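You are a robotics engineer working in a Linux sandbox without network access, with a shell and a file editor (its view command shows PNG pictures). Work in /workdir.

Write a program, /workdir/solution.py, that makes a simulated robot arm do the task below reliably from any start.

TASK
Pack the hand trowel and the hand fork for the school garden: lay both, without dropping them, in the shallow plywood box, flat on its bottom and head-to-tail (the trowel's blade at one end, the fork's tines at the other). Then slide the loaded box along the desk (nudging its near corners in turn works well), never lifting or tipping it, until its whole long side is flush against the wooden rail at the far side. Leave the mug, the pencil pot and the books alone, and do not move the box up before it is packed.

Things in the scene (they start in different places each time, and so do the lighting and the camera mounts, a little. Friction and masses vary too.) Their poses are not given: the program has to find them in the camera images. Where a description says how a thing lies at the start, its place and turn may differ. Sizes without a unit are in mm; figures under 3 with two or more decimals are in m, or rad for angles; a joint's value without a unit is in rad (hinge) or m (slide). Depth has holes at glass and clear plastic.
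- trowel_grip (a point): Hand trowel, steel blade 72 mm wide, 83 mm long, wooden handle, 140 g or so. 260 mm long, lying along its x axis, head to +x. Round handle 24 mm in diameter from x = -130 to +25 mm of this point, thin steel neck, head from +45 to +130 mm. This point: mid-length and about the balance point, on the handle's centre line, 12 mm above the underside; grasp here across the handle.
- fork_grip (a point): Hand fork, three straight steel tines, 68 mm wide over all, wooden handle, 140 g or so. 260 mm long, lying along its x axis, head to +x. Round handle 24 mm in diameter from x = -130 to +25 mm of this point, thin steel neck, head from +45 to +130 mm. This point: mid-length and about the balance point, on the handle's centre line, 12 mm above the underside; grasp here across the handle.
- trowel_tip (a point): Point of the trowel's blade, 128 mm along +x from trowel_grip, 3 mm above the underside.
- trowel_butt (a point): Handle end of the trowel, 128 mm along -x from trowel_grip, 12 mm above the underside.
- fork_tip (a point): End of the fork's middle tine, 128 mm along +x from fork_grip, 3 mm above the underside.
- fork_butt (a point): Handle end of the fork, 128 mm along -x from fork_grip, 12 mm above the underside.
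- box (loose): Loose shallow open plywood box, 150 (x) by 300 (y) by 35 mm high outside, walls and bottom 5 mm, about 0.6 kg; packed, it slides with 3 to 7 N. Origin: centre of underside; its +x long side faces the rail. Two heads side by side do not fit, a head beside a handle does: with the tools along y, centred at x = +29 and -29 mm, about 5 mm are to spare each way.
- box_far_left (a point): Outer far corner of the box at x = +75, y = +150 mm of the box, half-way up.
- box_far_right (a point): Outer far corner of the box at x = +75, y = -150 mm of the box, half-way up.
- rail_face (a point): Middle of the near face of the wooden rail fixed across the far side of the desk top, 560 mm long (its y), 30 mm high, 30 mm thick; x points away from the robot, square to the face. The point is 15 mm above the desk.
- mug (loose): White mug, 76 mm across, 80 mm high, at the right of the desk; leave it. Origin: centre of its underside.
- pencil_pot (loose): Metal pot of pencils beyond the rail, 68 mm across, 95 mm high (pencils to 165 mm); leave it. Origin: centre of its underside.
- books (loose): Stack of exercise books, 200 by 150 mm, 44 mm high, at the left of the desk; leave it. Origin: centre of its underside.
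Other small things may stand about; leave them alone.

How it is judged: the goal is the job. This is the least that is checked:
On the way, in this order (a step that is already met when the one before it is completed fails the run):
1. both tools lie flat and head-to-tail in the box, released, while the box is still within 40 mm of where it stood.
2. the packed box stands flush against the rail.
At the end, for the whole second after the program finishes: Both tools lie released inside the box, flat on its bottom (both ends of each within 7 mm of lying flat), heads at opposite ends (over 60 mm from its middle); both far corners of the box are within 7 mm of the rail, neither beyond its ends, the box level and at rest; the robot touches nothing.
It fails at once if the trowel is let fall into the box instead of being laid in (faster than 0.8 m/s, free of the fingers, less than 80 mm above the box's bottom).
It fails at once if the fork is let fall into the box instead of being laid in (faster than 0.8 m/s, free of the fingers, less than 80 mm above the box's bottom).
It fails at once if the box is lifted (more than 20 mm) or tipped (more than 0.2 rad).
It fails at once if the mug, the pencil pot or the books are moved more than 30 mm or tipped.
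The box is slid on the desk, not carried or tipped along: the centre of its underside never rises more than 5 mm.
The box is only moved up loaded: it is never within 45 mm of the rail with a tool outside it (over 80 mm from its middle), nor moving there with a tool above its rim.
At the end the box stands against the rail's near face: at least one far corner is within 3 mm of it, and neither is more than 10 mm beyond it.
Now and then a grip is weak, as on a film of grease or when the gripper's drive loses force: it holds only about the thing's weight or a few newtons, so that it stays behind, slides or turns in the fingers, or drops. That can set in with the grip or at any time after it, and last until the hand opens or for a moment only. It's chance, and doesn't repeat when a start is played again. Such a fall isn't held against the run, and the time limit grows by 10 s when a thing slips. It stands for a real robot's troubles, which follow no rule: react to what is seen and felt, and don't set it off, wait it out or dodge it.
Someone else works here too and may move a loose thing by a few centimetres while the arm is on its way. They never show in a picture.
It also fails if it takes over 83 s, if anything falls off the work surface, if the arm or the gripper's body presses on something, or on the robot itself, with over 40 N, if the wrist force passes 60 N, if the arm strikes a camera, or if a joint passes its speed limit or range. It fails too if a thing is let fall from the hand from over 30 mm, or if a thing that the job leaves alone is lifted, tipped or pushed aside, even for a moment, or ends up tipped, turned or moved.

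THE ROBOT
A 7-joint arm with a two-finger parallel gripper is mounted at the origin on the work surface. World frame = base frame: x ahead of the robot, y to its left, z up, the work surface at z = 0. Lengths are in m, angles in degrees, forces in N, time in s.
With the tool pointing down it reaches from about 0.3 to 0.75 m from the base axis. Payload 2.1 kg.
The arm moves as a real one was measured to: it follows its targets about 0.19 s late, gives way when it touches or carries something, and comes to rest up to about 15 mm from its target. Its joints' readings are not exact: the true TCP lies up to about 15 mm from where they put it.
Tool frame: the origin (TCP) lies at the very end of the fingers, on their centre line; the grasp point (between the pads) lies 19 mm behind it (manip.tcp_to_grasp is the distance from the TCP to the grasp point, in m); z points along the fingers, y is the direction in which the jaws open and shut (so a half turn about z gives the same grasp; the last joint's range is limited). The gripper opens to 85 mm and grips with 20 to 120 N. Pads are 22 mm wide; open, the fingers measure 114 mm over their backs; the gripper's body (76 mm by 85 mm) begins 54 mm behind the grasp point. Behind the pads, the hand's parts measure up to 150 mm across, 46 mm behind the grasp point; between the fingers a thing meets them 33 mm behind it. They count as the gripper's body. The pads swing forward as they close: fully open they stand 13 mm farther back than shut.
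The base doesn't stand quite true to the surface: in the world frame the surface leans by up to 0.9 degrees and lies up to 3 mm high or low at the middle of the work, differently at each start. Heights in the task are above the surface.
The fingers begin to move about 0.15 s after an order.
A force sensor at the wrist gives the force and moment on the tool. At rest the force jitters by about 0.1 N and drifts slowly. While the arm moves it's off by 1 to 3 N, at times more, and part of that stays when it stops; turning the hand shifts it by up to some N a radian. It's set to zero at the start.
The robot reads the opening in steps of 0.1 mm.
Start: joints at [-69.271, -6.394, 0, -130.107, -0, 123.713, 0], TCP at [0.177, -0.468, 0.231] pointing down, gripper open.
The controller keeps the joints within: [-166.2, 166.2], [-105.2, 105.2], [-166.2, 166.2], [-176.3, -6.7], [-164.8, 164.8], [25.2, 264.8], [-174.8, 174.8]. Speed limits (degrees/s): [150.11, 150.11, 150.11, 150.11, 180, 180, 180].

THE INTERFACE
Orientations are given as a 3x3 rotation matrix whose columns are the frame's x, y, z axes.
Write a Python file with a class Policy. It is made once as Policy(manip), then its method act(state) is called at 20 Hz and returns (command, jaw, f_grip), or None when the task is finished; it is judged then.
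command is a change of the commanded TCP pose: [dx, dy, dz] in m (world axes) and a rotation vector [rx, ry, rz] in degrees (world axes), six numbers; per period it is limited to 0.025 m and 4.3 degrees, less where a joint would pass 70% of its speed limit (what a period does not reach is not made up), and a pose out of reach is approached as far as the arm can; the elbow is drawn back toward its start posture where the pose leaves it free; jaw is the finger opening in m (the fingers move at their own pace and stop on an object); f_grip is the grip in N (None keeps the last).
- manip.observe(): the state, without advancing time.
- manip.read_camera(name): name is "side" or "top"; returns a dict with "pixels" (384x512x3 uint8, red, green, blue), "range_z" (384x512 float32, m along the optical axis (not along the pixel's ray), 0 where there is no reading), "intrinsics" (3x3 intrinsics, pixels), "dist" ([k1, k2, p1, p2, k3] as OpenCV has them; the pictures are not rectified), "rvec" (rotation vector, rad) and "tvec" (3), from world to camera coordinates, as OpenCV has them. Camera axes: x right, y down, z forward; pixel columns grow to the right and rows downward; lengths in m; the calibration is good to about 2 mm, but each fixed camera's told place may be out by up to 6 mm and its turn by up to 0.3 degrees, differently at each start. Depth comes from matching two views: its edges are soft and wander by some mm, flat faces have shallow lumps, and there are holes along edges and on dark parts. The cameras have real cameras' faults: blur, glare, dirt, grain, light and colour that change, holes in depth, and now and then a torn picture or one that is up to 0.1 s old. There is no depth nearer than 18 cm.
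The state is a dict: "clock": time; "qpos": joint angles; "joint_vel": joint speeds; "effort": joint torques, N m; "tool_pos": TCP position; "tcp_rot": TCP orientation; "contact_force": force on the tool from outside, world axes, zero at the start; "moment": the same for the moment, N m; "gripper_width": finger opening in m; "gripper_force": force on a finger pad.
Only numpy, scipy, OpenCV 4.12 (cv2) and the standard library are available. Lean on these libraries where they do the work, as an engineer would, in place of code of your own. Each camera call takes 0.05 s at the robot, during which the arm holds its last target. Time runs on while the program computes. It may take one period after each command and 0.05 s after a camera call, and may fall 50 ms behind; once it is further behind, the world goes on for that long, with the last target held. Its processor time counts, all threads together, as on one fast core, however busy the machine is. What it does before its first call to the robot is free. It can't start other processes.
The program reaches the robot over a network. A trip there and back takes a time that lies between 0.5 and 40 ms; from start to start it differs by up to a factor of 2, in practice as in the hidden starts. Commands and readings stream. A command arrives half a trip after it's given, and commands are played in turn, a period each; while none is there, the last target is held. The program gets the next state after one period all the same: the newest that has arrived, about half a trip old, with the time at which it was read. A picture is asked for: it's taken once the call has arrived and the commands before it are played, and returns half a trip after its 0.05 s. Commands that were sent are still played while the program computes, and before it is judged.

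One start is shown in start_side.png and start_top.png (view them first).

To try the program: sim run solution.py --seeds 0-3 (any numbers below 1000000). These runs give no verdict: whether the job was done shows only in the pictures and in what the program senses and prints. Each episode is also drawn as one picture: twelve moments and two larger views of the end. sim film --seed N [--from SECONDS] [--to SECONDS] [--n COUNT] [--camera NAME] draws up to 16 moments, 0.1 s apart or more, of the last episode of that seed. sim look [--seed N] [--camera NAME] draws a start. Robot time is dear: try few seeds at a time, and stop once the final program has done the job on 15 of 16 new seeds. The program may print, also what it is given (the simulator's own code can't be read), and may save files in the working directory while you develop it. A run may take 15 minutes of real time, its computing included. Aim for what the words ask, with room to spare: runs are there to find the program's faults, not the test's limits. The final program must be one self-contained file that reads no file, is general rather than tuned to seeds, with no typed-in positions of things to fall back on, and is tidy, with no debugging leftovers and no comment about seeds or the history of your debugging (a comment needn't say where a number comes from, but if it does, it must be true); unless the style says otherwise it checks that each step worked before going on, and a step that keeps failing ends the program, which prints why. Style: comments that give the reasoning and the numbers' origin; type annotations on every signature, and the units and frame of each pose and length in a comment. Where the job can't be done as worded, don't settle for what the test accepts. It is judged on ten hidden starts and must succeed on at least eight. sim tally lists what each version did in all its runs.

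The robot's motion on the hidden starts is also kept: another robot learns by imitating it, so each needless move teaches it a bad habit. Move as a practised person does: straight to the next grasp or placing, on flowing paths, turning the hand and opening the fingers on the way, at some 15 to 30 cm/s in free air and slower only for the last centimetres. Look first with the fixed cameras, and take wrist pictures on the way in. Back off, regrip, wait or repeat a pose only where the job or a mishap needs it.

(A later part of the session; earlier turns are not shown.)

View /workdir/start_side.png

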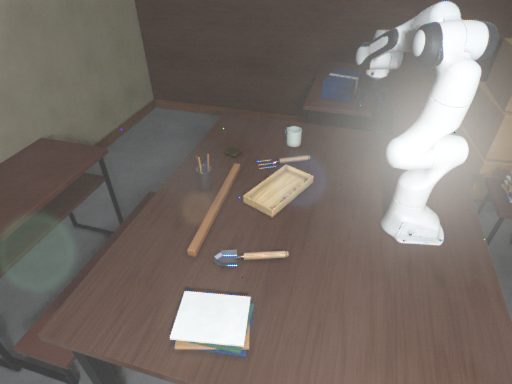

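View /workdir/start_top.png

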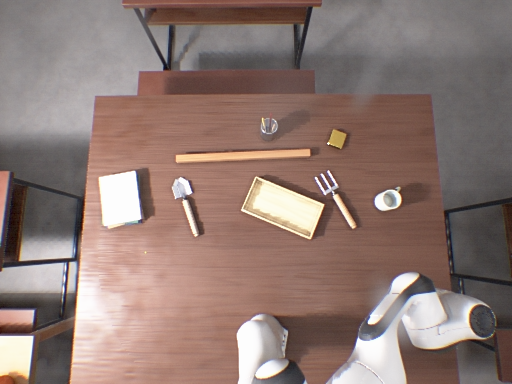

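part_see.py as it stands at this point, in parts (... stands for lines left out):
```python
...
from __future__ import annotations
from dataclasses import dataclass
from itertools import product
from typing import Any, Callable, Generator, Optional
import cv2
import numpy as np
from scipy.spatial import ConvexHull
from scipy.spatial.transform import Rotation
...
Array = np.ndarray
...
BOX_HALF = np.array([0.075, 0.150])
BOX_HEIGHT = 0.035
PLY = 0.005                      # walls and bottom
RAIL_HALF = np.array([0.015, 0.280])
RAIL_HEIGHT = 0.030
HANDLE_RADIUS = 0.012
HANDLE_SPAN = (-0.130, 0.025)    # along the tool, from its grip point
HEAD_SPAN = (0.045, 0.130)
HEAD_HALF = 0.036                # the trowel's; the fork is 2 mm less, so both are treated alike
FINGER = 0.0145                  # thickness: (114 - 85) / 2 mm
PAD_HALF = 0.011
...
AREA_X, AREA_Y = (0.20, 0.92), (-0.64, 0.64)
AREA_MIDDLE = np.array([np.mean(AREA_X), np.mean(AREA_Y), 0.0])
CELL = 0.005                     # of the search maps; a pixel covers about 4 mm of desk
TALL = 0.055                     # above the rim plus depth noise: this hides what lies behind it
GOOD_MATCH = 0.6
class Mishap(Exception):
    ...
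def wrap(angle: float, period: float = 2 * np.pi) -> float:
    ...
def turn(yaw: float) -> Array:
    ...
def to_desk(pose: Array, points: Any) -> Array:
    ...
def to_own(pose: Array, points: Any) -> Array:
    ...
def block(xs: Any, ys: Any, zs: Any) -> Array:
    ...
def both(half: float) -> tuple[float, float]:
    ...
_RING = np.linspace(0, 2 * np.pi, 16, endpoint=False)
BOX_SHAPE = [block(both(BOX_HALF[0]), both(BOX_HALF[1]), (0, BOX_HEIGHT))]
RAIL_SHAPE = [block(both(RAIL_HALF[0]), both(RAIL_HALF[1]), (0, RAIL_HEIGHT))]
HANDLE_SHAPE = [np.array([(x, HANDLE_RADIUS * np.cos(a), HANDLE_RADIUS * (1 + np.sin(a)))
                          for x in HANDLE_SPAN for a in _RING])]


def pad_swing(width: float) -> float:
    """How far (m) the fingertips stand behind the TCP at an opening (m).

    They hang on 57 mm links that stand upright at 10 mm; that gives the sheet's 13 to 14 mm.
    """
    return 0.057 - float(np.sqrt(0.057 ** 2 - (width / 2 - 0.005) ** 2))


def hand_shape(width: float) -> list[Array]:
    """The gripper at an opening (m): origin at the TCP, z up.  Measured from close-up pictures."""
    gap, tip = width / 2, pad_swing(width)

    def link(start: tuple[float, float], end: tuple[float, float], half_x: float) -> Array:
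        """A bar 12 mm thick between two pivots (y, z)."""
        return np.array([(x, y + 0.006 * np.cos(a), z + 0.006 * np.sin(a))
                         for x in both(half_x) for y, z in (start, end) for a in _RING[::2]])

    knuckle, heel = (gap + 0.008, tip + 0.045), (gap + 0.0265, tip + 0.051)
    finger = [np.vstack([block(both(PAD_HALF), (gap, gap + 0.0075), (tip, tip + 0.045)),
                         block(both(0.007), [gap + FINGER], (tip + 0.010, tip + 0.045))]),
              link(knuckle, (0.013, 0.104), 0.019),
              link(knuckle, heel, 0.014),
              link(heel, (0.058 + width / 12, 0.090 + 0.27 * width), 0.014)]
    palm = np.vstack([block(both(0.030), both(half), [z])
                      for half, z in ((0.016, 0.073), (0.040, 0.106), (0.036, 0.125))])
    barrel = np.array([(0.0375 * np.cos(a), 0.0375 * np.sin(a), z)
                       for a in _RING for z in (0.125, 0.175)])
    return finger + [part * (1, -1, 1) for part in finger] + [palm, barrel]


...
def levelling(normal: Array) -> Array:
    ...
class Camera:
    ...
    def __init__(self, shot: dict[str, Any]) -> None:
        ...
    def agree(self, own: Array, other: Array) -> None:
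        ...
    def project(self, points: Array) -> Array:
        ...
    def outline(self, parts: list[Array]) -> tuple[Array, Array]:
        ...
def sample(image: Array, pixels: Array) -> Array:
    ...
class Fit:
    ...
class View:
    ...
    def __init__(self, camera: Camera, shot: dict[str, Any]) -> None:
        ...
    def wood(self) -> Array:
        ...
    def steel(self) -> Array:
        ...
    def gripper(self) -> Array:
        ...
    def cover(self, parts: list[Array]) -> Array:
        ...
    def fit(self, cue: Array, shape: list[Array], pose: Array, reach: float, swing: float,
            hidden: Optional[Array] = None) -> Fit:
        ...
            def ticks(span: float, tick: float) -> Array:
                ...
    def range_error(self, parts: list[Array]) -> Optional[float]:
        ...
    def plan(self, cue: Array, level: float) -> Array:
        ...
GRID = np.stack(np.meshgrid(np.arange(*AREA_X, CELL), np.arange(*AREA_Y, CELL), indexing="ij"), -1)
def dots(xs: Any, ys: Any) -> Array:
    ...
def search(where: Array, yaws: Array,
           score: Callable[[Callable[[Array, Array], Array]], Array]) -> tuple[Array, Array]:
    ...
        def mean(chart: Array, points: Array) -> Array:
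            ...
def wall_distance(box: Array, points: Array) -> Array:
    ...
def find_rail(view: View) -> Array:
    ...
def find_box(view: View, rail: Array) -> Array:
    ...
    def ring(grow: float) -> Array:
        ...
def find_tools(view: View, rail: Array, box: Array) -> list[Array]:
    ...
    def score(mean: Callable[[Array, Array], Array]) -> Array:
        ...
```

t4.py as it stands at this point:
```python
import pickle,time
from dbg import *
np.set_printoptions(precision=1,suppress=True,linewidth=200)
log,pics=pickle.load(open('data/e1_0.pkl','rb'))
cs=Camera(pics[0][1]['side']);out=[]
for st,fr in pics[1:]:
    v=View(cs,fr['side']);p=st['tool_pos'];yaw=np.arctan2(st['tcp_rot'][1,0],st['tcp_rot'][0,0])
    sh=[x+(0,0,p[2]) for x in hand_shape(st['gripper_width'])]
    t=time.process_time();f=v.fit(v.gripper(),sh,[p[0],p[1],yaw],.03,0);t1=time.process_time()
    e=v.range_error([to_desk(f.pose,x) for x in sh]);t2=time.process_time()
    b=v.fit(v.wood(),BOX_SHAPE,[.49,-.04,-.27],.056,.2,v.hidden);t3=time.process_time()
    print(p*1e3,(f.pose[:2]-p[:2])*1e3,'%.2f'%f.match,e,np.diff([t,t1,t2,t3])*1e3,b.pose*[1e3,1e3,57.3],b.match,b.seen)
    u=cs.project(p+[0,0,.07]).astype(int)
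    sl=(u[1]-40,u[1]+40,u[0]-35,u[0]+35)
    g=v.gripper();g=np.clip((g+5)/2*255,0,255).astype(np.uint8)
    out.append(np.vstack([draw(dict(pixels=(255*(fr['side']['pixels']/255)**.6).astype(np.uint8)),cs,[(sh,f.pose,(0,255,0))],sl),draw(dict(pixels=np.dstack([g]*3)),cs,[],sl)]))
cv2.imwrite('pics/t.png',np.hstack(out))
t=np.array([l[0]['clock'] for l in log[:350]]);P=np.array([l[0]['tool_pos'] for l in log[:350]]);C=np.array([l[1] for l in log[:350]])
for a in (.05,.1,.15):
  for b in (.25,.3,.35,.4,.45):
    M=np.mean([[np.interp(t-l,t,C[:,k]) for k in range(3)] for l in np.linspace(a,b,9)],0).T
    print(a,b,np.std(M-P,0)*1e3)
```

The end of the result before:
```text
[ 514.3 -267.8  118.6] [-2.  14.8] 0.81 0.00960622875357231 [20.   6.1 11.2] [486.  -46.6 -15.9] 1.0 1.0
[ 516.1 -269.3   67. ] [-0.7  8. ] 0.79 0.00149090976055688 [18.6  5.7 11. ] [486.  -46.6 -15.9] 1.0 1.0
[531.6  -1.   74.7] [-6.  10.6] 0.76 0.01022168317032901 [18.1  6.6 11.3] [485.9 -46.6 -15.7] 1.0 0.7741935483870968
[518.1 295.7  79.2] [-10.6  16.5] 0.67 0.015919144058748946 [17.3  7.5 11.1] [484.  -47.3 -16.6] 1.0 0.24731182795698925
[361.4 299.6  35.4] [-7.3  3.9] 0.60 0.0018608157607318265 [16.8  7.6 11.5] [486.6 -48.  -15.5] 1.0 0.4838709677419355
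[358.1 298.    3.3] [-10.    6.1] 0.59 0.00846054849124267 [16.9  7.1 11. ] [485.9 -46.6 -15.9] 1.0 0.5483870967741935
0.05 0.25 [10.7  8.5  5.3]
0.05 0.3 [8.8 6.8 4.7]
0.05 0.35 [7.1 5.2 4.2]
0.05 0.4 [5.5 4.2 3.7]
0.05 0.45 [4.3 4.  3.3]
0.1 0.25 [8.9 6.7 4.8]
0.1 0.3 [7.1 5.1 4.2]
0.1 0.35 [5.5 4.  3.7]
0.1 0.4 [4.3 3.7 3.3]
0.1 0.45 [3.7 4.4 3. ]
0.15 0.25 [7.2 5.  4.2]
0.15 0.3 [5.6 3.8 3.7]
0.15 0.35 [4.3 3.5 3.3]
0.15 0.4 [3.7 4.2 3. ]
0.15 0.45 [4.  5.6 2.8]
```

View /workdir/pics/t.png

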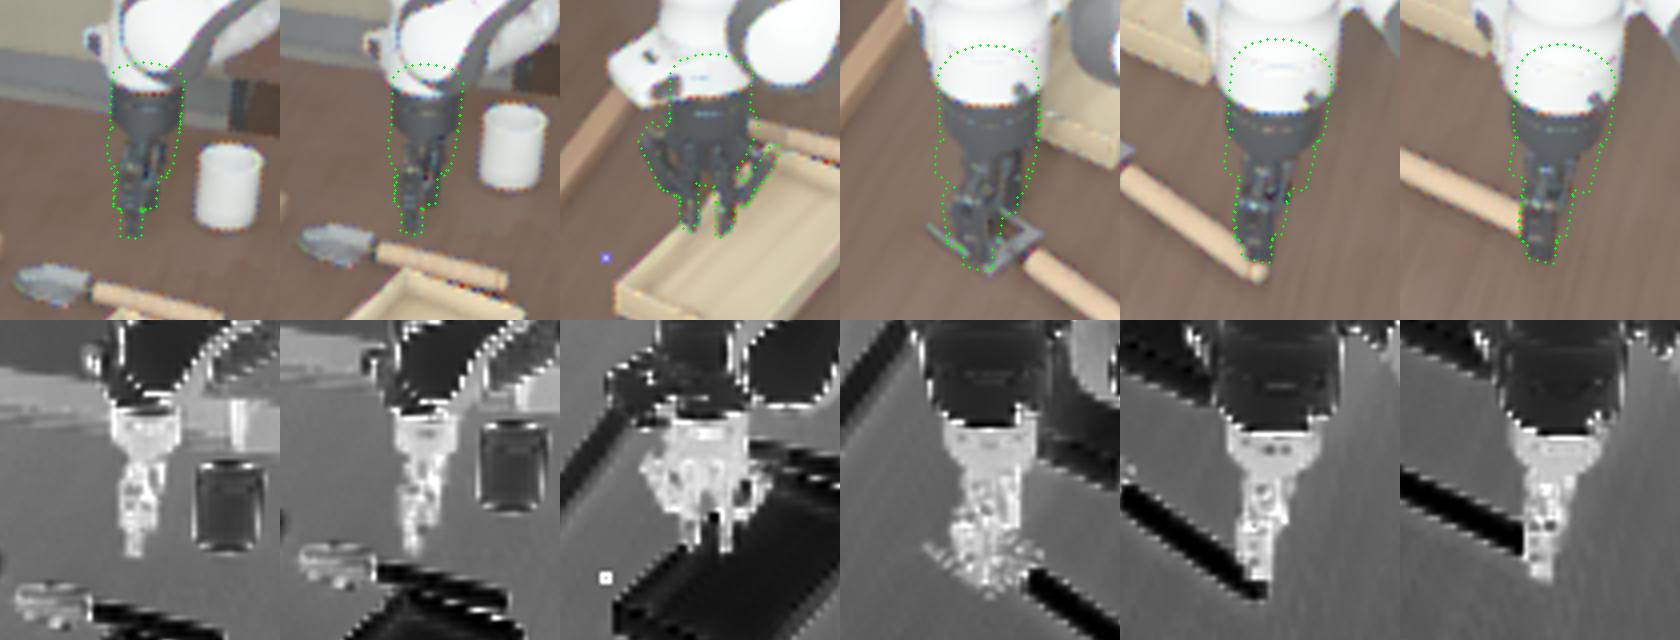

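```bash
cd /workdir; python - <<'E'
s=open('part_see.py').read()
s=s.replace("block(both(0.030), both(half), [z])","block(both(0.014), both(half), [z])").replace("for z in (0.125, 0.175)])","for z in (0.127, 0.175)])")
s=s.replace("""

def pad_swing""","""# The arm's last link with some margin, in the frame of hand_shape: it hides the gripper's top.
WRIST = np.array([(0.05 * np.cos(a), 0.05 * np.sin(a), z) for a in _RING for z in (0.18, 0.28)])


def pad_swing""")
open('part_see.py','w').write(s)
s=open('t4.py').read()
s=s.replace("[p[0],p[1],yaw],.03,0)","[p[0],p[1],yaw],.03,0,v.cover([WRIST+p]))").replace("sh=[x+(0,0,p[2]) for x in hand_shape(st['gripper_width'])]","Rz=Rotation.from_rotvec([0,0,-yaw]).as_matrix()@levelling(cs.desk_normal)@st['tcp_rot']@np.diag([1,-1,-1]);sh=[x@Rz.T+(0,0,p[2]) for x in hand_shape(st['gripper_width'])]")
s=s.replace("p=st['tool_pos'];","p=levelling(cs.desk_normal)@(st['tool_pos']-AREA_MIDDLE)+AREA_MIDDLE;")
s=s[:s.index("t=np.array([l[0]")]
open('t4.py','w').write(s)
E
python t4.py
```

View /workdir/pics/t.png

```text
[ 513.7 -266.5  121.3] [-2.7 15.5] 0.97 0.013568871257052972 [24.9  5.8 12. ] [486.  -46.6 -15.9] 1.0 1.0
[ 515.7 -268.6   69.7] [-3.4 11.4] 0.97 0.00782936691469982 [17.1  5.9 10.8] [486.  -46.6 -15.9] 1.0 1.0
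[531.2  -0.2  74.6] [-7.3  9.2] 0.90 0.010052046695069206 [17.5  6.6 10.7] [485.9 -46.6 -15.7] 1.0 0.7741935483870968
[517.7 296.5  75.9] [-8.  6.] 0.94 0.006565326715950004 [18.8  7.  11.5] [484.  -47.3 -16.6] 1.0 0.24731182795698925
[361.2 300.   31.2] [-7.3  0. ] 0.99 0.0001893444905698427 [18.7  7.5 11.4] [486.6 -48.  -15.5] 1.0 0.4838709677419355
[358.1 298.   -0.9] [-8.7  0.7] 0.94 0.0027310932476778405 [18.7  7.  12.4] [485.9 -46.6 -15.9] 1.0 0.5483870967741935
```

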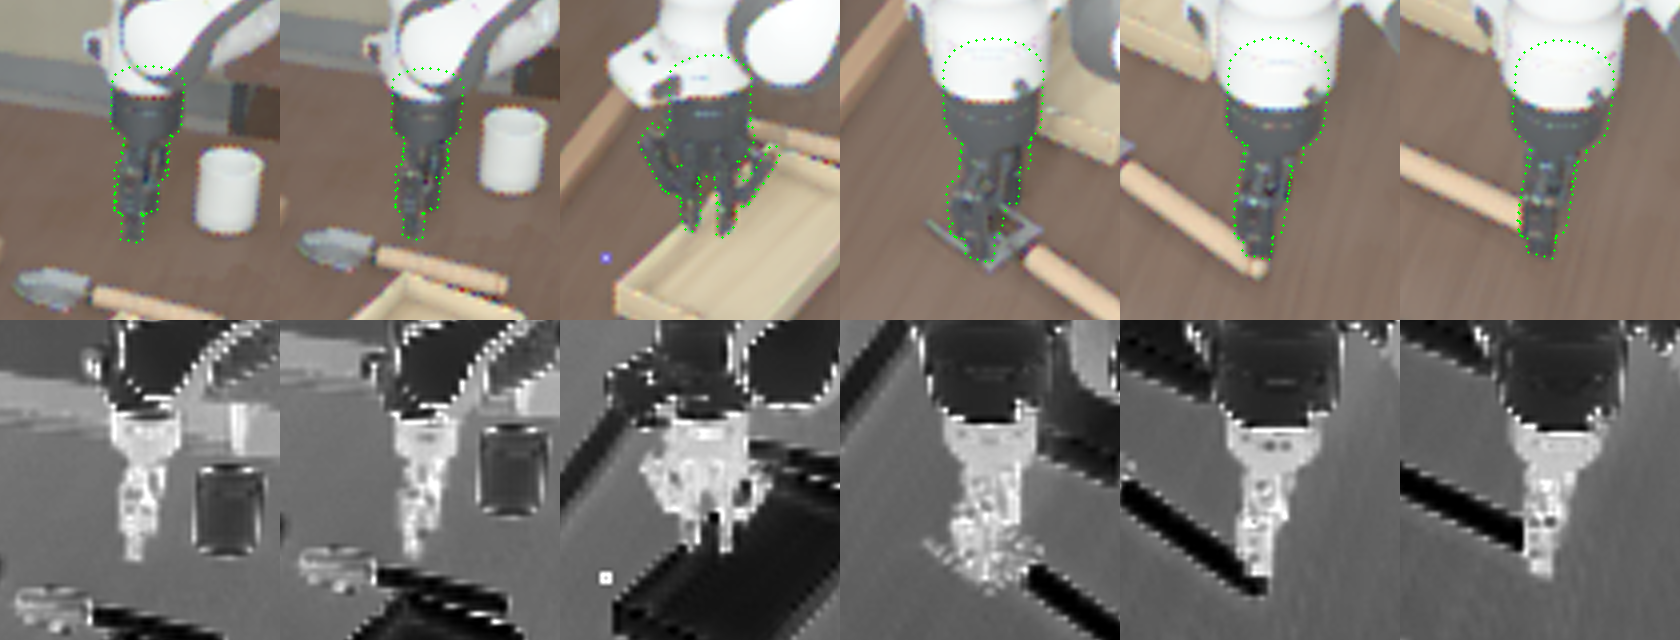

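```bash
cd /workdir; cat > part_act.py <<'E'


# =============================== Moving ===============================

PERIOD = 0.05
SPEED = 0.20            # m/s, mean over a stroke in free air; its peak is 1.57 times that
TURN_RATE = 0.90        # rad/s, likewise; the peak stays under the limit of 4.3 degrees a period
CREEP = 0.030           # m/s, while feeling for a surface
LAGS = np.linspace(0.12, 0.40, 8)  # s; the arm's path is the mean of its targets this long ago
X, Y, Z, YAW = range(4)
ACROSS = [X, Y, YAW]    # the part of a hand pose that is a pose


def pointing_down(yaw: float) -> Array:
    """Tool orientation (desk frame) with the fingers straight down, at a yaw (rad)."""
    return Rotation.from_euler("xz", (np.pi, yaw)).as_matrix()


class Arm:
    """Turns hand poses into commands.

    A path is a sum of overlapping strokes, each easing in and out, so that lift, carry and
    descent blend into an arc and a correction can be added at any time.  Joint friction leaves
    the arm some 5 mm off its target; a feedback trim takes that out.
    """

    def __init__(self, state: dict[str, Any], level: Array) -> None:
        self.level = level                    # rotation from world to desk frame
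        self.offset = np.zeros(3)             # m, true minus reported TCP, desk frame
        self.doubt = np.eye(3) * 0.008 ** 2   # m^2, its covariance: arm and camera errors together
        self.goal = np.zeros(4)               # hand pose as reported, where the strokes end
        self.sense(state)
        self.goal = self.reported.copy()
        self.strokes: list[list[Any]] = []    # [change of hand pose, seconds done, seconds in all]
        self.past = [np.r_[state["clock"], self.goal]]  # recent rows of time, target
        self.sent = (np.array(state["tool_pos"]), Rotation.from_matrix(state["tcp_rot"]))
        self.trim = np.zeros(6)               # m and rad (rotation vector), desk axes
        self.servo = np.ones(6)               # 1 on the axes that are trimmed, 0 where it yields
        self.jaw, self.grip = float(state["gripper_width"]), GRIP

    def sense(self, state: dict[str, Any]) -> None:
        """Take in a new state; positions and forces are kept in the desk frame."""
        self.clock, self.width = state["clock"], state["gripper_width"]
        self.rot = self.level @ state["tcp_rot"]
        self.force = self.level @ state["contact_force"]
        place = self.level @ (state["tool_pos"] - AREA_MIDDLE) + AREA_MIDDLE
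        # Joint 7 stays within half a turn of zero, so count the yaw from the arm's bearing.
        bearing = np.radians(state["qpos"][0] + state["qpos"][2] - state["qpos"][6])
        yaw = bearing + wrap(np.arctan2(self.rot[1, 0], self.rot[0, 0]) - bearing)
        self.reported = np.r_[place, yaw]

    @property
    def pose(self) -> Array:
        """Best estimate of the true hand pose."""
        return self.reported + np.r_[self.offset, 0]

    def learn(self, axes: Array, error: Any, noise: Any) -> None:
        """Kalman update of the offset: along each row of axes (desk frame) the TCP was found
        error (m) beyond its estimate, give or take noise (m)."""
        gain = self.doubt @ axes.T @ np.linalg.inv(
            axes @ self.doubt @ axes.T + np.diag(np.square(noise)))
        self.offset = self.offset + gain @ error
        self.doubt = self.doubt - gain @ axes @ self.doubt

    def stroke(self, axes: Any, target: Any, seconds: float = 0.0, delay: float = 0.0) -> float:
        """Head for true values (m, rad) of some axes of the hand pose, after a delay (s), taking
        at least seconds and more if the distance needs it.  Returns when (s) it will end."""
        change = np.zeros(4)
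        change[axes] = target - (self.goal + np.r_[self.offset, 0])[axes]
        distance = np.linalg.norm(change[:3])
        seconds = max(seconds, distance / SPEED, abs(change[YAW]) / TURN_RATE,
                      2.2 * np.sqrt(distance), PERIOD)  # the root caps acceleration at 1 m/s^2
        self.goal = self.goal + change
        self.strokes.append([change, -delay, seconds])
        # The offset comes from joint errors, so it changes a little as the arm moves.
        self.doubt = self.doubt + np.eye(3) * (0.008 * distance) ** 2
        return delay + seconds

    def halt(self, axes: Any) -> None:
        """Stay where the hand now is on some axes."""
        for change, _, _ in self.strokes:
            change[axes] = 0
        self.goal[axes] = self.reported[axes]
        for row in self.past:
            row[1:][axes] = self.reported[axes]

    def command(self) -> Array:
        """Advance the path by one period; returns the step (m and degrees, world axes)."""
        target = self.goal.copy()
        for stroke in self.strokes:
            stroke[1] += PERIOD
            target -= stroke[0] * (1 + np.cos(np.pi * np.clip(stroke[1] / stroke[2], 0, 1))) / 2
        self.strokes = [stroke for stroke in self.strokes if stroke[1] < stroke[2]]

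        # Compare the arm with where a frictionless one would be by now, not with the target.
        self.past = self.past[-12:] + [np.r_[self.clock, target]]
        times, *tracks = np.transpose(self.past)
        due = np.array([np.interp(self.clock - LAGS, times, track).mean() for track in tracks])
        twist = Rotation.from_matrix(pointing_down(due[YAW]) @ self.rot.T).as_rotvec()
        limit = np.repeat((0.005, 0.02), 3)  # the size of the friction's dead band
        error = np.clip(np.r_[due[:3] - self.reported[:3], twist], -limit, limit) * self.servo
        self.trim = np.clip(self.trim + np.repeat((3.5, 2.0), 3) * error * PERIOD,
                            -4 * limit, 4 * limit)
        shift = self.trim + np.repeat((0.8, 0.3), 3) * error

        place = self.level.T @ (target[:3] + shift[:3] - AREA_MIDDLE) + AREA_MIDDLE
        rot = Rotation.from_matrix(
            self.level.T @ Rotation.from_rotvec(shift[3:]).as_matrix() @ pointing_down(target[YAW]))
        step, spin = place - self.sent[0], (rot * self.sent[1].inv()).as_rotvec(degrees=True)
        step *= 0.024 / max(np.linalg.norm(step), 0.024)  # just inside the limits per period
        spin *= 4.25 / max(np.linalg.norm(spin), 4.25)
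        self.sent = (self.sent[0] + step, Rotation.from_rotvec(spin, degrees=True) * self.sent[1])
        return np.r_[step, spin]


# =============================== The job ===============================

GRIP = 60.0          # N
CARRY = 0.090        # m, TCP height under way: clear of the books and of a sagging tool's ends
HOVER = 0.058        # m, TCP height for the last look: the rim plus the arm's error, and a margin
LANE = 0.029         # m, a tool's distance from the box's centre line
TOUCH = 2.5          # N, above the force reading's error in slow motion

Steps = Generator[None, None, Any]  # yields once per period


class Policy:
    """Runs the job as one script that yields once per control period."""

    def __init__(self, manip: Any) -> None:
        self.manip = manip
        self.script: Optional[Steps] = None

    def act(self, state: dict[str, Any]) -> Optional[tuple[Array, float, float]]:
        try:
            if self.script is None:
                self.set_up()
                self.script = self.job()
            else:
                self.arm.sense(state)
            next(self.script)
        except StopIteration:
            return None
        except Mishap as mishap:
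            print(f"Giving up: {mishap}.")
            return None
        return self.arm.command(), self.arm.jaw, self.arm.grip

    # ---- Looking ----

    def set_up(self) -> None:
        shots = {name: self.manip.read_camera(name) for name in ("top", "side")}
        self.cameras = {name: Camera(shot) for name, shot in shots.items()}
        top, side = (View(self.cameras[name], shot) for name, shot in shots.items())
        self.rail = find_rail(top)
        self.box = find_box(top, self.rail)
        self.tools = [top.fit(top.wood(), HANDLE_SHAPE, tool, 0.016, 0.1).pose
                      for tool in find_tools(top, self.rail, self.box)]
        own, other = [], []
        for shape, pose in [(BOX_SHAPE, self.box)] + [(HANDLE_SHAPE, t) for t in self.tools]:
            fit = side.fit(side.wood(), shape, pose, 0.032, 0.03, side.hidden)
            own.append(to_desk(pose, shape[0][::len(shape[0]) // 8, :2]))
            other.append(to_desk(fit.pose, shape[0][::len(shape[0]) // 8, :2]))
        place, rot = top.camera.place.copy(), top.camera.rot.copy()
        top.camera.agree(np.vstack(own), np.vstack(other))
        d = top.camera.rot @ rot.T
        yaw = np.arctan2(d[1, 0], d[0, 0])
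        mv = lambda p: np.r_[turn(yaw) @ (p[:2] - place[:2]) + top.camera.place[:2], p[2] + yaw]
        self.rail, self.box, self.tools = mv(self.rail), mv(self.box), [mv(t) for t in self.tools]
        self.arm = Arm(self.manip.observe(),
                       levelling(top.camera.desk_normal + side.camera.desk_normal))

    def look(self, name: str) -> View:
        """Take a picture; afterwards the arm's state is the one it shows."""
        shot = self.manip.read_camera(name)
        self.arm.sense(self.manip.observe())
        return View(self.cameras[name], shot)

    def sight_hand(self, view: View) -> bool:
        """Correct the arm's offset from where a picture shows the gripper; False if it doesn't."""
        arm = self.arm
        pose = arm.pose
        lean = pointing_down(0) @ pointing_down(pose[YAW]).T @ arm.rot @ pointing_down(0)
        shape = [part @ lean.T + (0, 0, pose[Z]) for part in hand_shape(arm.width)]
        fit = view.fit(view.gripper(), shape, pose[ACROSS], 0.032, 0.0,
                       view.cover([WRIST + pose[:3]]))
        if fit.match < GOOD_MATCH:
            return False
        # The outline fixes the hand across the line of sight; only depth tells along it.
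        shift = np.r_[fit.pose[:2] - pose[:2], 0]
        ray = pose[:3] + shift + (0, 0, 0.07) - view.camera.place
        axes = levelling(ray)
        farther = view.range_error([to_desk(fit.pose, part) for part in shape])
        arm.learn(axes, axes @ shift + (0, 0, farther or 0.0),
                  (0.001, 0.0015, 1.0 if farther is None else 0.004))
        print('hand', np.round(shift * 1e3, 1), farther, 'match %.2f' % fit.match, 'offset', np.round(arm.offset * 1e3, 1))
        return True

    # ---- Motion primitives ----

    def wait(self, seconds: float, holding: bool = False) -> Steps:
        """Let the strokes play for a time (s), watching for a knock or a lost tool."""
        for _ in range(round(seconds / PERIOD)):
            yield
            if np.linalg.norm(self.arm.force) > 35:
                raise Mishap("the hand ran into something")
            if holding and self.arm.width < 0.016:
                raise Mishap("the tool slipped out of the fingers")

    def lower(self, fast_to: float, limit: float, holding: bool = False) -> Steps:
        """Descend briskly to one TCP height (m), then creep on until something is touched or
        the limit (m) is reached.  Returns whether it touched."""
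        arm = self.arm
        rest = arm.force[Z]
        brisk = arm.stroke(Z, fast_to, 0.6)
        creep = 0.0
        while arm.pose[Z] > limit:
            creep = min(CREEP, creep + CREEP * PERIOD / brisk)
            arm.goal[Z] -= creep * PERIOD
            yield from self.wait(PERIOD, holding)
            if arm.force[Z] - rest > TOUCH + (2.0 if arm.strokes else 0.0):
                arm.halt(Z)
                return True
        arm.halt(Z)
        return False

    # ---- Steps ----

    def job(self) -> Steps:
        self.tools.sort(key=lambda tool: np.linalg.norm(tool[:2] - self.arm.pose[:2]))
        turns = [abs(wrap(self.box[2] + s * np.pi / 2 - self.tools[0][2]))
                 + abs(wrap(self.box[2] - s * np.pi / 2 - self.tools[1][2])) for s in (1, -1)]
        sign = 1 if turns[0] < turns[1] + 0.3 else -1
        for tool, slot in zip(self.tools, (np.array([LANE, 0, sign * np.pi / 2]),
                                           np.array([-0.0265, 0, -sign * np.pi / 2]))):
            held = yield from self.pick(tool)
            yield from self.lay(held, slot)
        yield from self.slide()

    def pick(self, tool: Array) -> Steps:
        arm = self.arm
        low = arm.pose[Z] < HOVER
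        if low:
            arm.stroke(Z, CARRY)
        end = arm.stroke(ACROSS, np.r_[to_desk(tool, (-0.003, 0)), tool[2]], delay=0.3 * low)
        arm.stroke(Z, HOVER, 0.8 if low else 0.7 * end, delay=end - 0.8 if low else 0.3 * end)
        yield from self.wait(0.7)
        arm.jaw = 0.05
        yield from self.wait(end - 0.7 + 0.2)
        view = self.look("side")
        self.sight_hand(view)
        fit = view.fit(view.wood(), HANDLE_SHAPE, tool, 0.056, 0.3,
                       view.hidden | view.cover([to_desk(self.box, BOX_SHAPE[0])]))
        print('tool', np.round((fit.pose - tool) * 1e3, 1), fit.match, fit.seen)
        tool = fit.pose
        end = arm.stroke(ACROSS, np.r_[to_desk(tool, (-0.003, 0)), tool[2]], 0.3)
        yield from self.wait(end - 0.3)
        swing = pad_swing(arm.jaw)
        touched = yield from self.lower(0.020 - swing, -0.02)
        print('touch', touched, 1e3 * (arm.pose[Z] + swing), 'at', np.round(to_own(tool, arm.pose[:2]) * 1e3, 1))
        arm.learn(np.eye(3)[[Z]], [-(arm.pose[Z] + swing)], [0.0007])
        arm.stroke(Z, 0.002, 0.2)
        arm.jaw = 0.0
        self.look("top")
        yield from self.wait(0.5)
        print('width', arm.width, 'z', arm.pose[Z] * 1e3)
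        return np.r_[to_own(tool, arm.pose[:2])[0], arm.pose[Z]]

    def lay(self, held: Array, slot: Array) -> Steps:
        arm = self.arm

        def above() -> Array:
            pose = np.r_[to_desk(self.box, slot[:2]), self.box[2] + slot[2]]
            return np.r_[to_desk(pose, (held[0], 0)), pose[2]]

        arm.stroke(Z, CARRY)
        end = arm.stroke(ACROSS, above(), delay=0.3)
        arm.stroke(Z, HOVER, 0.8, delay=end - 0.8)
        yield from self.wait(end + 0.2, True)
        view = self.look("side")
        self.sight_hand(view)
        fit = view.fit(view.wood(), BOX_SHAPE, self.box, 0.056, 0.2, view.hidden)
        print('box', np.round((fit.pose - self.box) * 1e3, 1), fit.match, fit.seen)
        self.box = fit.pose
        end = arm.stroke(ACROSS, above(), 0.3)
        yield from self.wait(end - 0.1, True)
        floor = PLY + held[1]
        touched = yield from self.lower(floor + 0.022, floor - 0.012, True)
        print('touch', touched, 1e3 * (arm.pose[Z] - floor), 'at', np.round(to_own(self.box, arm.pose[:2]) * 1e3, 1), np.degrees(arm.pose[YAW] - above()[2]))
        arm.learn(np.eye(3)[[Z]], [floor - arm.pose[Z]], [0.001])
        arm.jaw = 0.036
        yield from self.wait(0.15)
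        self.look("side")
        yield from self.wait(0.1)

    def slide(self) -> Steps:
        arm = self.arm
        wall = -BOX_HALF[0] + PLY / 2
        quarter = np.pi / 2 * np.sign(arm.pose[YAW] - self.box[2])

        def over(box: Array, out: float) -> Array:
            return np.r_[to_desk(box, (wall - out, 0)), box[2] + quarter]

        arm.stroke(Z, HOVER - 0.005)
        end = arm.stroke(ACROSS, over(self.box, 0.003), 0.5, delay=0.4)
        yield from self.wait(0.4)
        arm.jaw = 0.024
        yield from self.wait(end - 0.4 + 0.2)
        view = self.look("side")
        self.sight_hand(view)
        fit = view.fit(view.wood(), BOX_SHAPE, self.box, 0.056, 0.2, view.hidden)
        print('box', np.round((fit.pose - self.box) * 1e3, 1), fit.match, fit.seen)
        self.box = fit.pose
        end = arm.stroke(ACROSS, over(self.box, 0.003), 0.3)
        yield from self.wait(end - 0.3)
        rest = arm.force.copy()
        end = arm.stroke(Z, 0.016, 0.6)
        yield from self.wait(end + 0.05)
        arm.stroke(ACROSS, over(self.box, 0.0), 0.3)
        arm.jaw, arm.grip = 0.0, 70.0
        yield from self.wait(0.5)
        print('wall', arm.width, arm.pose[Z], arm.force - rest)
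        along = np.clip(to_own(self.rail, self.box[:2])[1], -0.095, 0.095)
        flush = np.r_[to_desk(self.rail, (-RAIL_HALF[0] - BOX_HALF[0], along)), self.rail[2]]
        ahead = turn(self.rail[2])[:, 0]
        arm.servo[[Z, 3, 4]] = 0
        distance = np.linalg.norm(flush[:2] - self.box[:2])
        end = arm.stroke(ACROSS, over(flush, 0.015), max(distance / 0.12, abs(flush[2] - self.box[2]) / 0.35, 0.6))
        t = 0
        while True:
            t += PERIOD
            if t > end - 0.3:
                arm.goal[:2] += ahead * CREEP * PERIOD
            arm.trim[Z] += np.clip(arm.force[Z] - rest[Z] - 3, -4, 4) * 0.003 * PERIOD
            yield from self.wait(PERIOD)
            push = -(arm.force - rest)[:2] @ ahead
            gap = (over(flush, 0)[:2] - arm.pose[:2]) @ ahead
            print('%.2f gap %.1f push %.1f' % (t, gap * 1e3, push), np.round(arm.force - rest, 1), 'z %.1f' % (arm.pose[Z] * 1e3), 'yaw %.1f' % np.degrees(arm.pose[YAW] - flush[2] - quarter), arm.width)
            if gap < 0.008:
                arm.servo[:] = 0
            if (gap < 0.01 and push > 16) or t > end + 2:
                break
        arm.halt([X, Y, Z])
        arm.trim[:2] = 0
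        yield from self.wait(0.15)
        arm.jaw = 0.016
        yield from self.wait(0.3)
        arm.servo[:] = 1
        end = arm.stroke(Z, CARRY)
        yield from self.wait(end + 0.2)
        view = self.look("side")
        fit = view.fit(view.wood(), BOX_SHAPE, flush, 0.024, 0.1, view.hidden)
        print('final', np.round((fit.pose - flush) * 1e3, 1), fit.match, fit.seen)
E
cat > harness.py <<'E'


import pickle as _pk, glob as _gl, time as _tm
_Inner = Policy
class _M:
    def __init__(s, m): s.m=m; s.pics=[]; s.tcp_to_grasp=m.tcp_to_grasp; s.p=None
    def observe(s): return s.m.observe()
    def read_camera(s, n):
        f=s.m.read_camera(n); a=getattr(s.p,'arm',None)
        s.pics.append((n,f,s.m.observe(),None if a is None else dict(offset=a.offset.copy(),level=a.level,box=s.p.box.copy(),rail=s.p.rail.copy()))); return f
class Policy:
    def __init__(s, m):
        s.m=_M(m); s.p=_Inner(s.m); s.m.p=s.p; s.log=[]
    def act(s, st):
        t=_tm.process_time()
        try: r=s.p.act(st)
        except Exception:
            import traceback; print(traceback.format_exc()); r=None
        a=getattr(s.p,'arm',None)
        if r is not None: r=inject(s,st,r)
        if a is not None: s.log.append(dict(st=st,r=r,target=a.past[-1][1:].copy(),rep=a.reported.copy(),off=a.offset.copy(),trim=a.trim.copy(),cpu=_tm.process_time()-t))
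        if r is None:
            n=len(_gl.glob('/workdir/data/run*.pkl')); print('saved run',n,'t %.1f'%st['clock'])
            _pk.dump((s.log,s.m.pics),open(f'/workdir/data/run{n}.pkl','wb'))
        return r
def inject(s,st,r): return r
E
cat part_see.py part_act.py harness.py > dev.py; sim run dev.py --seeds 0
```

```text
seed 0: ran (24.16 s, 0.44 s of it while the program computed)
  peaks (forces smoothed over 0.04 s; joint_speed as a share of its limit): {'wrist_N': 17.37, 'joint_speed': 0.64}
  printed:
    tool 1.2412046
    tool 1.2217458
    next [0.43748298]
    hand [-4.6 16.5  0. ] 0.015199094922498713 match 0.98 offset [-1.7  3.6 -7.4]
    tool [ 0.7  6.  81.2] 1.0 0.7948717948717948
    touch True 0.8747180709348543 at [-8.2 -2.1]
    width 0.022366 z -0.48012842463757405
    hand [-2. -6.  0.] -0.007846209037825402 match 0.92 offset [-4.1  1.4 -6.3]
    box [-0.7  2.7  0. ] 1.0 0.6774193548387096
    touch True 0.8042943066353704 at [31.7 -4.2] 0.020650482494889537
    hand [-4.  -3.3  0. ] -0.0034711376791660697 match 1.00 offset [-8.  -0.5 -5.5]
    tool [0.7 0.  5.4] 1.0 0.8627450980392157
    touch True 0.28844087813710867 at [-3.1  2.7]
    width 0.021942 z -0.018291969739682792
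    hand [2.7 0.  0. ] -0.002445711993324773 match 0.94 offset [-5.8  0.2 -5.3]
    box [  1.4  -0.7 -11.3] 1.0 0.7741935483870968
    touch True 0.9518089682063096 at [-23.2  -0.7] -0.5215244058378627
    hand [ 4.6 -2.6  0. ] 0.00037646581387362765 match 0.98 offset [-3.2 -1.3 -5.9]
    box [ 0.7  0.7 -4.2] 1.0 0.6559139784946236
    wall 0.003286 0.015141095976258019 [-0.45369438 -1.58332829  2.06625889]
    0.05 gap 147.7 push 0.5 [-0.6 -1.5  2.2] z 15.1 yaw -13.4 0.003286
    0.10 gap 147.7 push 0.5 [-0.6 -1.6  2.3] z 15.1 yaw -13.4 0.003286
    0.15 gap 147.7 push 0.6 [-0.7 -1.6  2.5] z 15.1 yaw -13.4 0.003286
    0.20 gap 147.7 push 0.5 [-0.6 -1.6  2.7] z 15.1 yaw -13.4 0.003286
    0.25 gap 147.6 push 1.3 [-1.4 -1.5  2.5] z 15.1 yaw -13.4 0.003286
    0.30 gap 147.6 push 2.0 [-2.1 -2.   1.4] z 15.2 yaw -13.4 0.003286
    0.35 gap 147.4 push 2.7 [-2.8 -1.4  0.5] z 15.2 yaw -13.4 0.003286
    0.40 gap 146.5 push 3.3 [-3.3 -0.9 -0.2] z 15.2 yaw -13.4 0.003286
    0.45 gap 144.3 push 3.7 [-3.7 -0.3 -1. ] z 15.3 yaw -13.3 0.003286
    0.50 gap 140.5 push 3.0 [-3.  -0.9 -1.5] z 15.3 yaw -13.0 0.003286
    0.55 gap 135.0 push 3.1 [-3.2 -1.  -1.5] z 15.4 yaw -12.5 0.003286
    0.60 gap 128.2 push 2.7 [-2.6  0.3 -2. ] z 15.4 yaw -11.9 0.003286
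    0.65 gap 120.2 push 2.7 [-2.7  0.9 -1.1] z 15.5 yaw -11.1 0.003286
    0.70 gap 111.6 push 2.9 [-2.9 -0.3 -1.7] z 15.6 yaw -10.2 0.003286
    0.75 gap 102.5 push 3.7 [-3.7 -0.2  0.3] z 15.7 yaw -9.4 0.003286
    0.80 gap 93.1 push 3.2 [-3.2  0.3  0.3] z 15.8 yaw -8.5 0.003286
    0.85 gap 83.6 push 3.8 [-3.9 -1.3  0.1] z 15.8 yaw -7.6 0.003286
    0.90 gap 74.2 push 4.1 [-4.2 -1.1  1.5] z 15.9 yaw -6.7 0.003286
    0.95 gap 65.1 push 3.4 [-3.4 -1.1  2. ] z 16.0 yaw -5.8 0.003286
    1.00 gap 56.2 push 2.2 [-2.2 -0.6  3.3] z 16.1 yaw -4.9 0.003286
    1.05 gap 47.9 push 3.6 [-3.6 -1.1  3.6] z 16.2 yaw -4.1 0.003286
    1.10 gap 40.3 push 2.2 [-2.3 -1.3  3.6] z 16.2 yaw -3.4 0.003286
    1.15 gap 33.4 push 2.9 [-3.  -1.9  4.3] z 16.3 yaw -2.7 0.003286
    1.20 gap 27.1 push 3.4 [-3.4 -0.5  5.5] z 16.4 yaw -2.1 0.003286
    1.25 gap 21.5 push 4.1 [-4.2 -0.6  4.9] z 16.4 yaw -1.6 0.003286
    1.30 gap 16.6 push 3.4 [-3.5 -0.1  5.6] z 16.5 yaw -1.1 0.003286
    1.35 gap 12.5 push 3.3 [-3.3 -0.4  5. ] z 16.5 yaw -0.8 0.003286
    1.40 gap 9.2 push 3.5 [-3.5  0.3  5.7] z 16.5 yaw -0.5 0.003286
    1.45 gap 6.5 push 3.7 [-3.7  0.7  5.6] z 16.6 yaw -0.3 0.003286
    1.50 gap 4.4 push 4.5 [-4.5  0.1  5. ] z 16.6 yaw -0.2 0.003286
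    1.55 gap 2.7 push 4.0 [-4.   0.2  5.3] z 16.6 yaw -0.1 0.003286
    1.60 gap 1.3 push 3.4 [-3.4 -0.   4.2] z 16.6 yaw -0.0 0.003286
    1.65 gap 0.0 push 8.0 [-8.1 -1.3  9.4] z 16.7 yaw -0.0 0.003286
    1.70 gap 0.1 push 6.6 [-6.6  0.2  5.5] z 16.7 yaw 0.0 0.003286
    1.75 gap 0.0 push 8.0 [-8.   0.2  5.2] z 16.7 yaw 0.0 0.003286
    1.80 gap 0.1 push 8.3 [-8.3  0.   5.4] z 16.7 yaw 0.0 0.003286
    1.85 gap 0.0 push 8.9 [-8.9  0.2  5.6] z 16.7 yaw -0.0 0.003286
    1.90 gap 0.0 push 9.6 [-9.7 -0.1  5.4] z 16.7 yaw -0.0 0.003286
    1.95 gap 0.0 push 10.6 [-10.6  -0.1   5.4] z 16.7 yaw -0.0 0.003286
    2.00 gap 0.0 push 11.2 [-11.2   0.1   5.5] z 16.8 yaw -0.0 0.003286
    2.05 gap 0.1 push 12.0 [-12.    0.2   5.5] z 16.7 yaw -0.0 0.003286
    2.10 gap 0.0 push 12.1 [-12.1   0.2   5.5] z 16.8 yaw -0.0 0.003286
    2.15 gap 0.0 push 13.2 [-13.2   0.5   5.7] z 16.8 yaw -0.0 0.003286
    2.20 gap 0.0 push 13.5 [-13.5   0.1   5.8] z 16.8 yaw -0.0 0.003286
    2.25 gap 0.0 push 14.2 [-14.2   0.2   5.6] z 16.8 yaw -0.0 0.003286
    2.30 gap 0.0 push 14.8 [-14.8   0.5   5.3] z 16.8 yaw -0.0 0.003286
    2.35 gap 0.0 push 15.6 [-15.6   0.1   5.6] z 16.8 yaw -0.0 0.003286
    2.40 gap 0.0 push 16.4 [-16.4   0.3   5.6] z 16.8 yaw -0.0 0.003286
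    final [-2.7  4.7  0. ] 1.0 0.8089887640449438
    saved run 0 t 22.6
seed 0 drawn, picture: /workdir/pics/film_11_0.png
1 run
```

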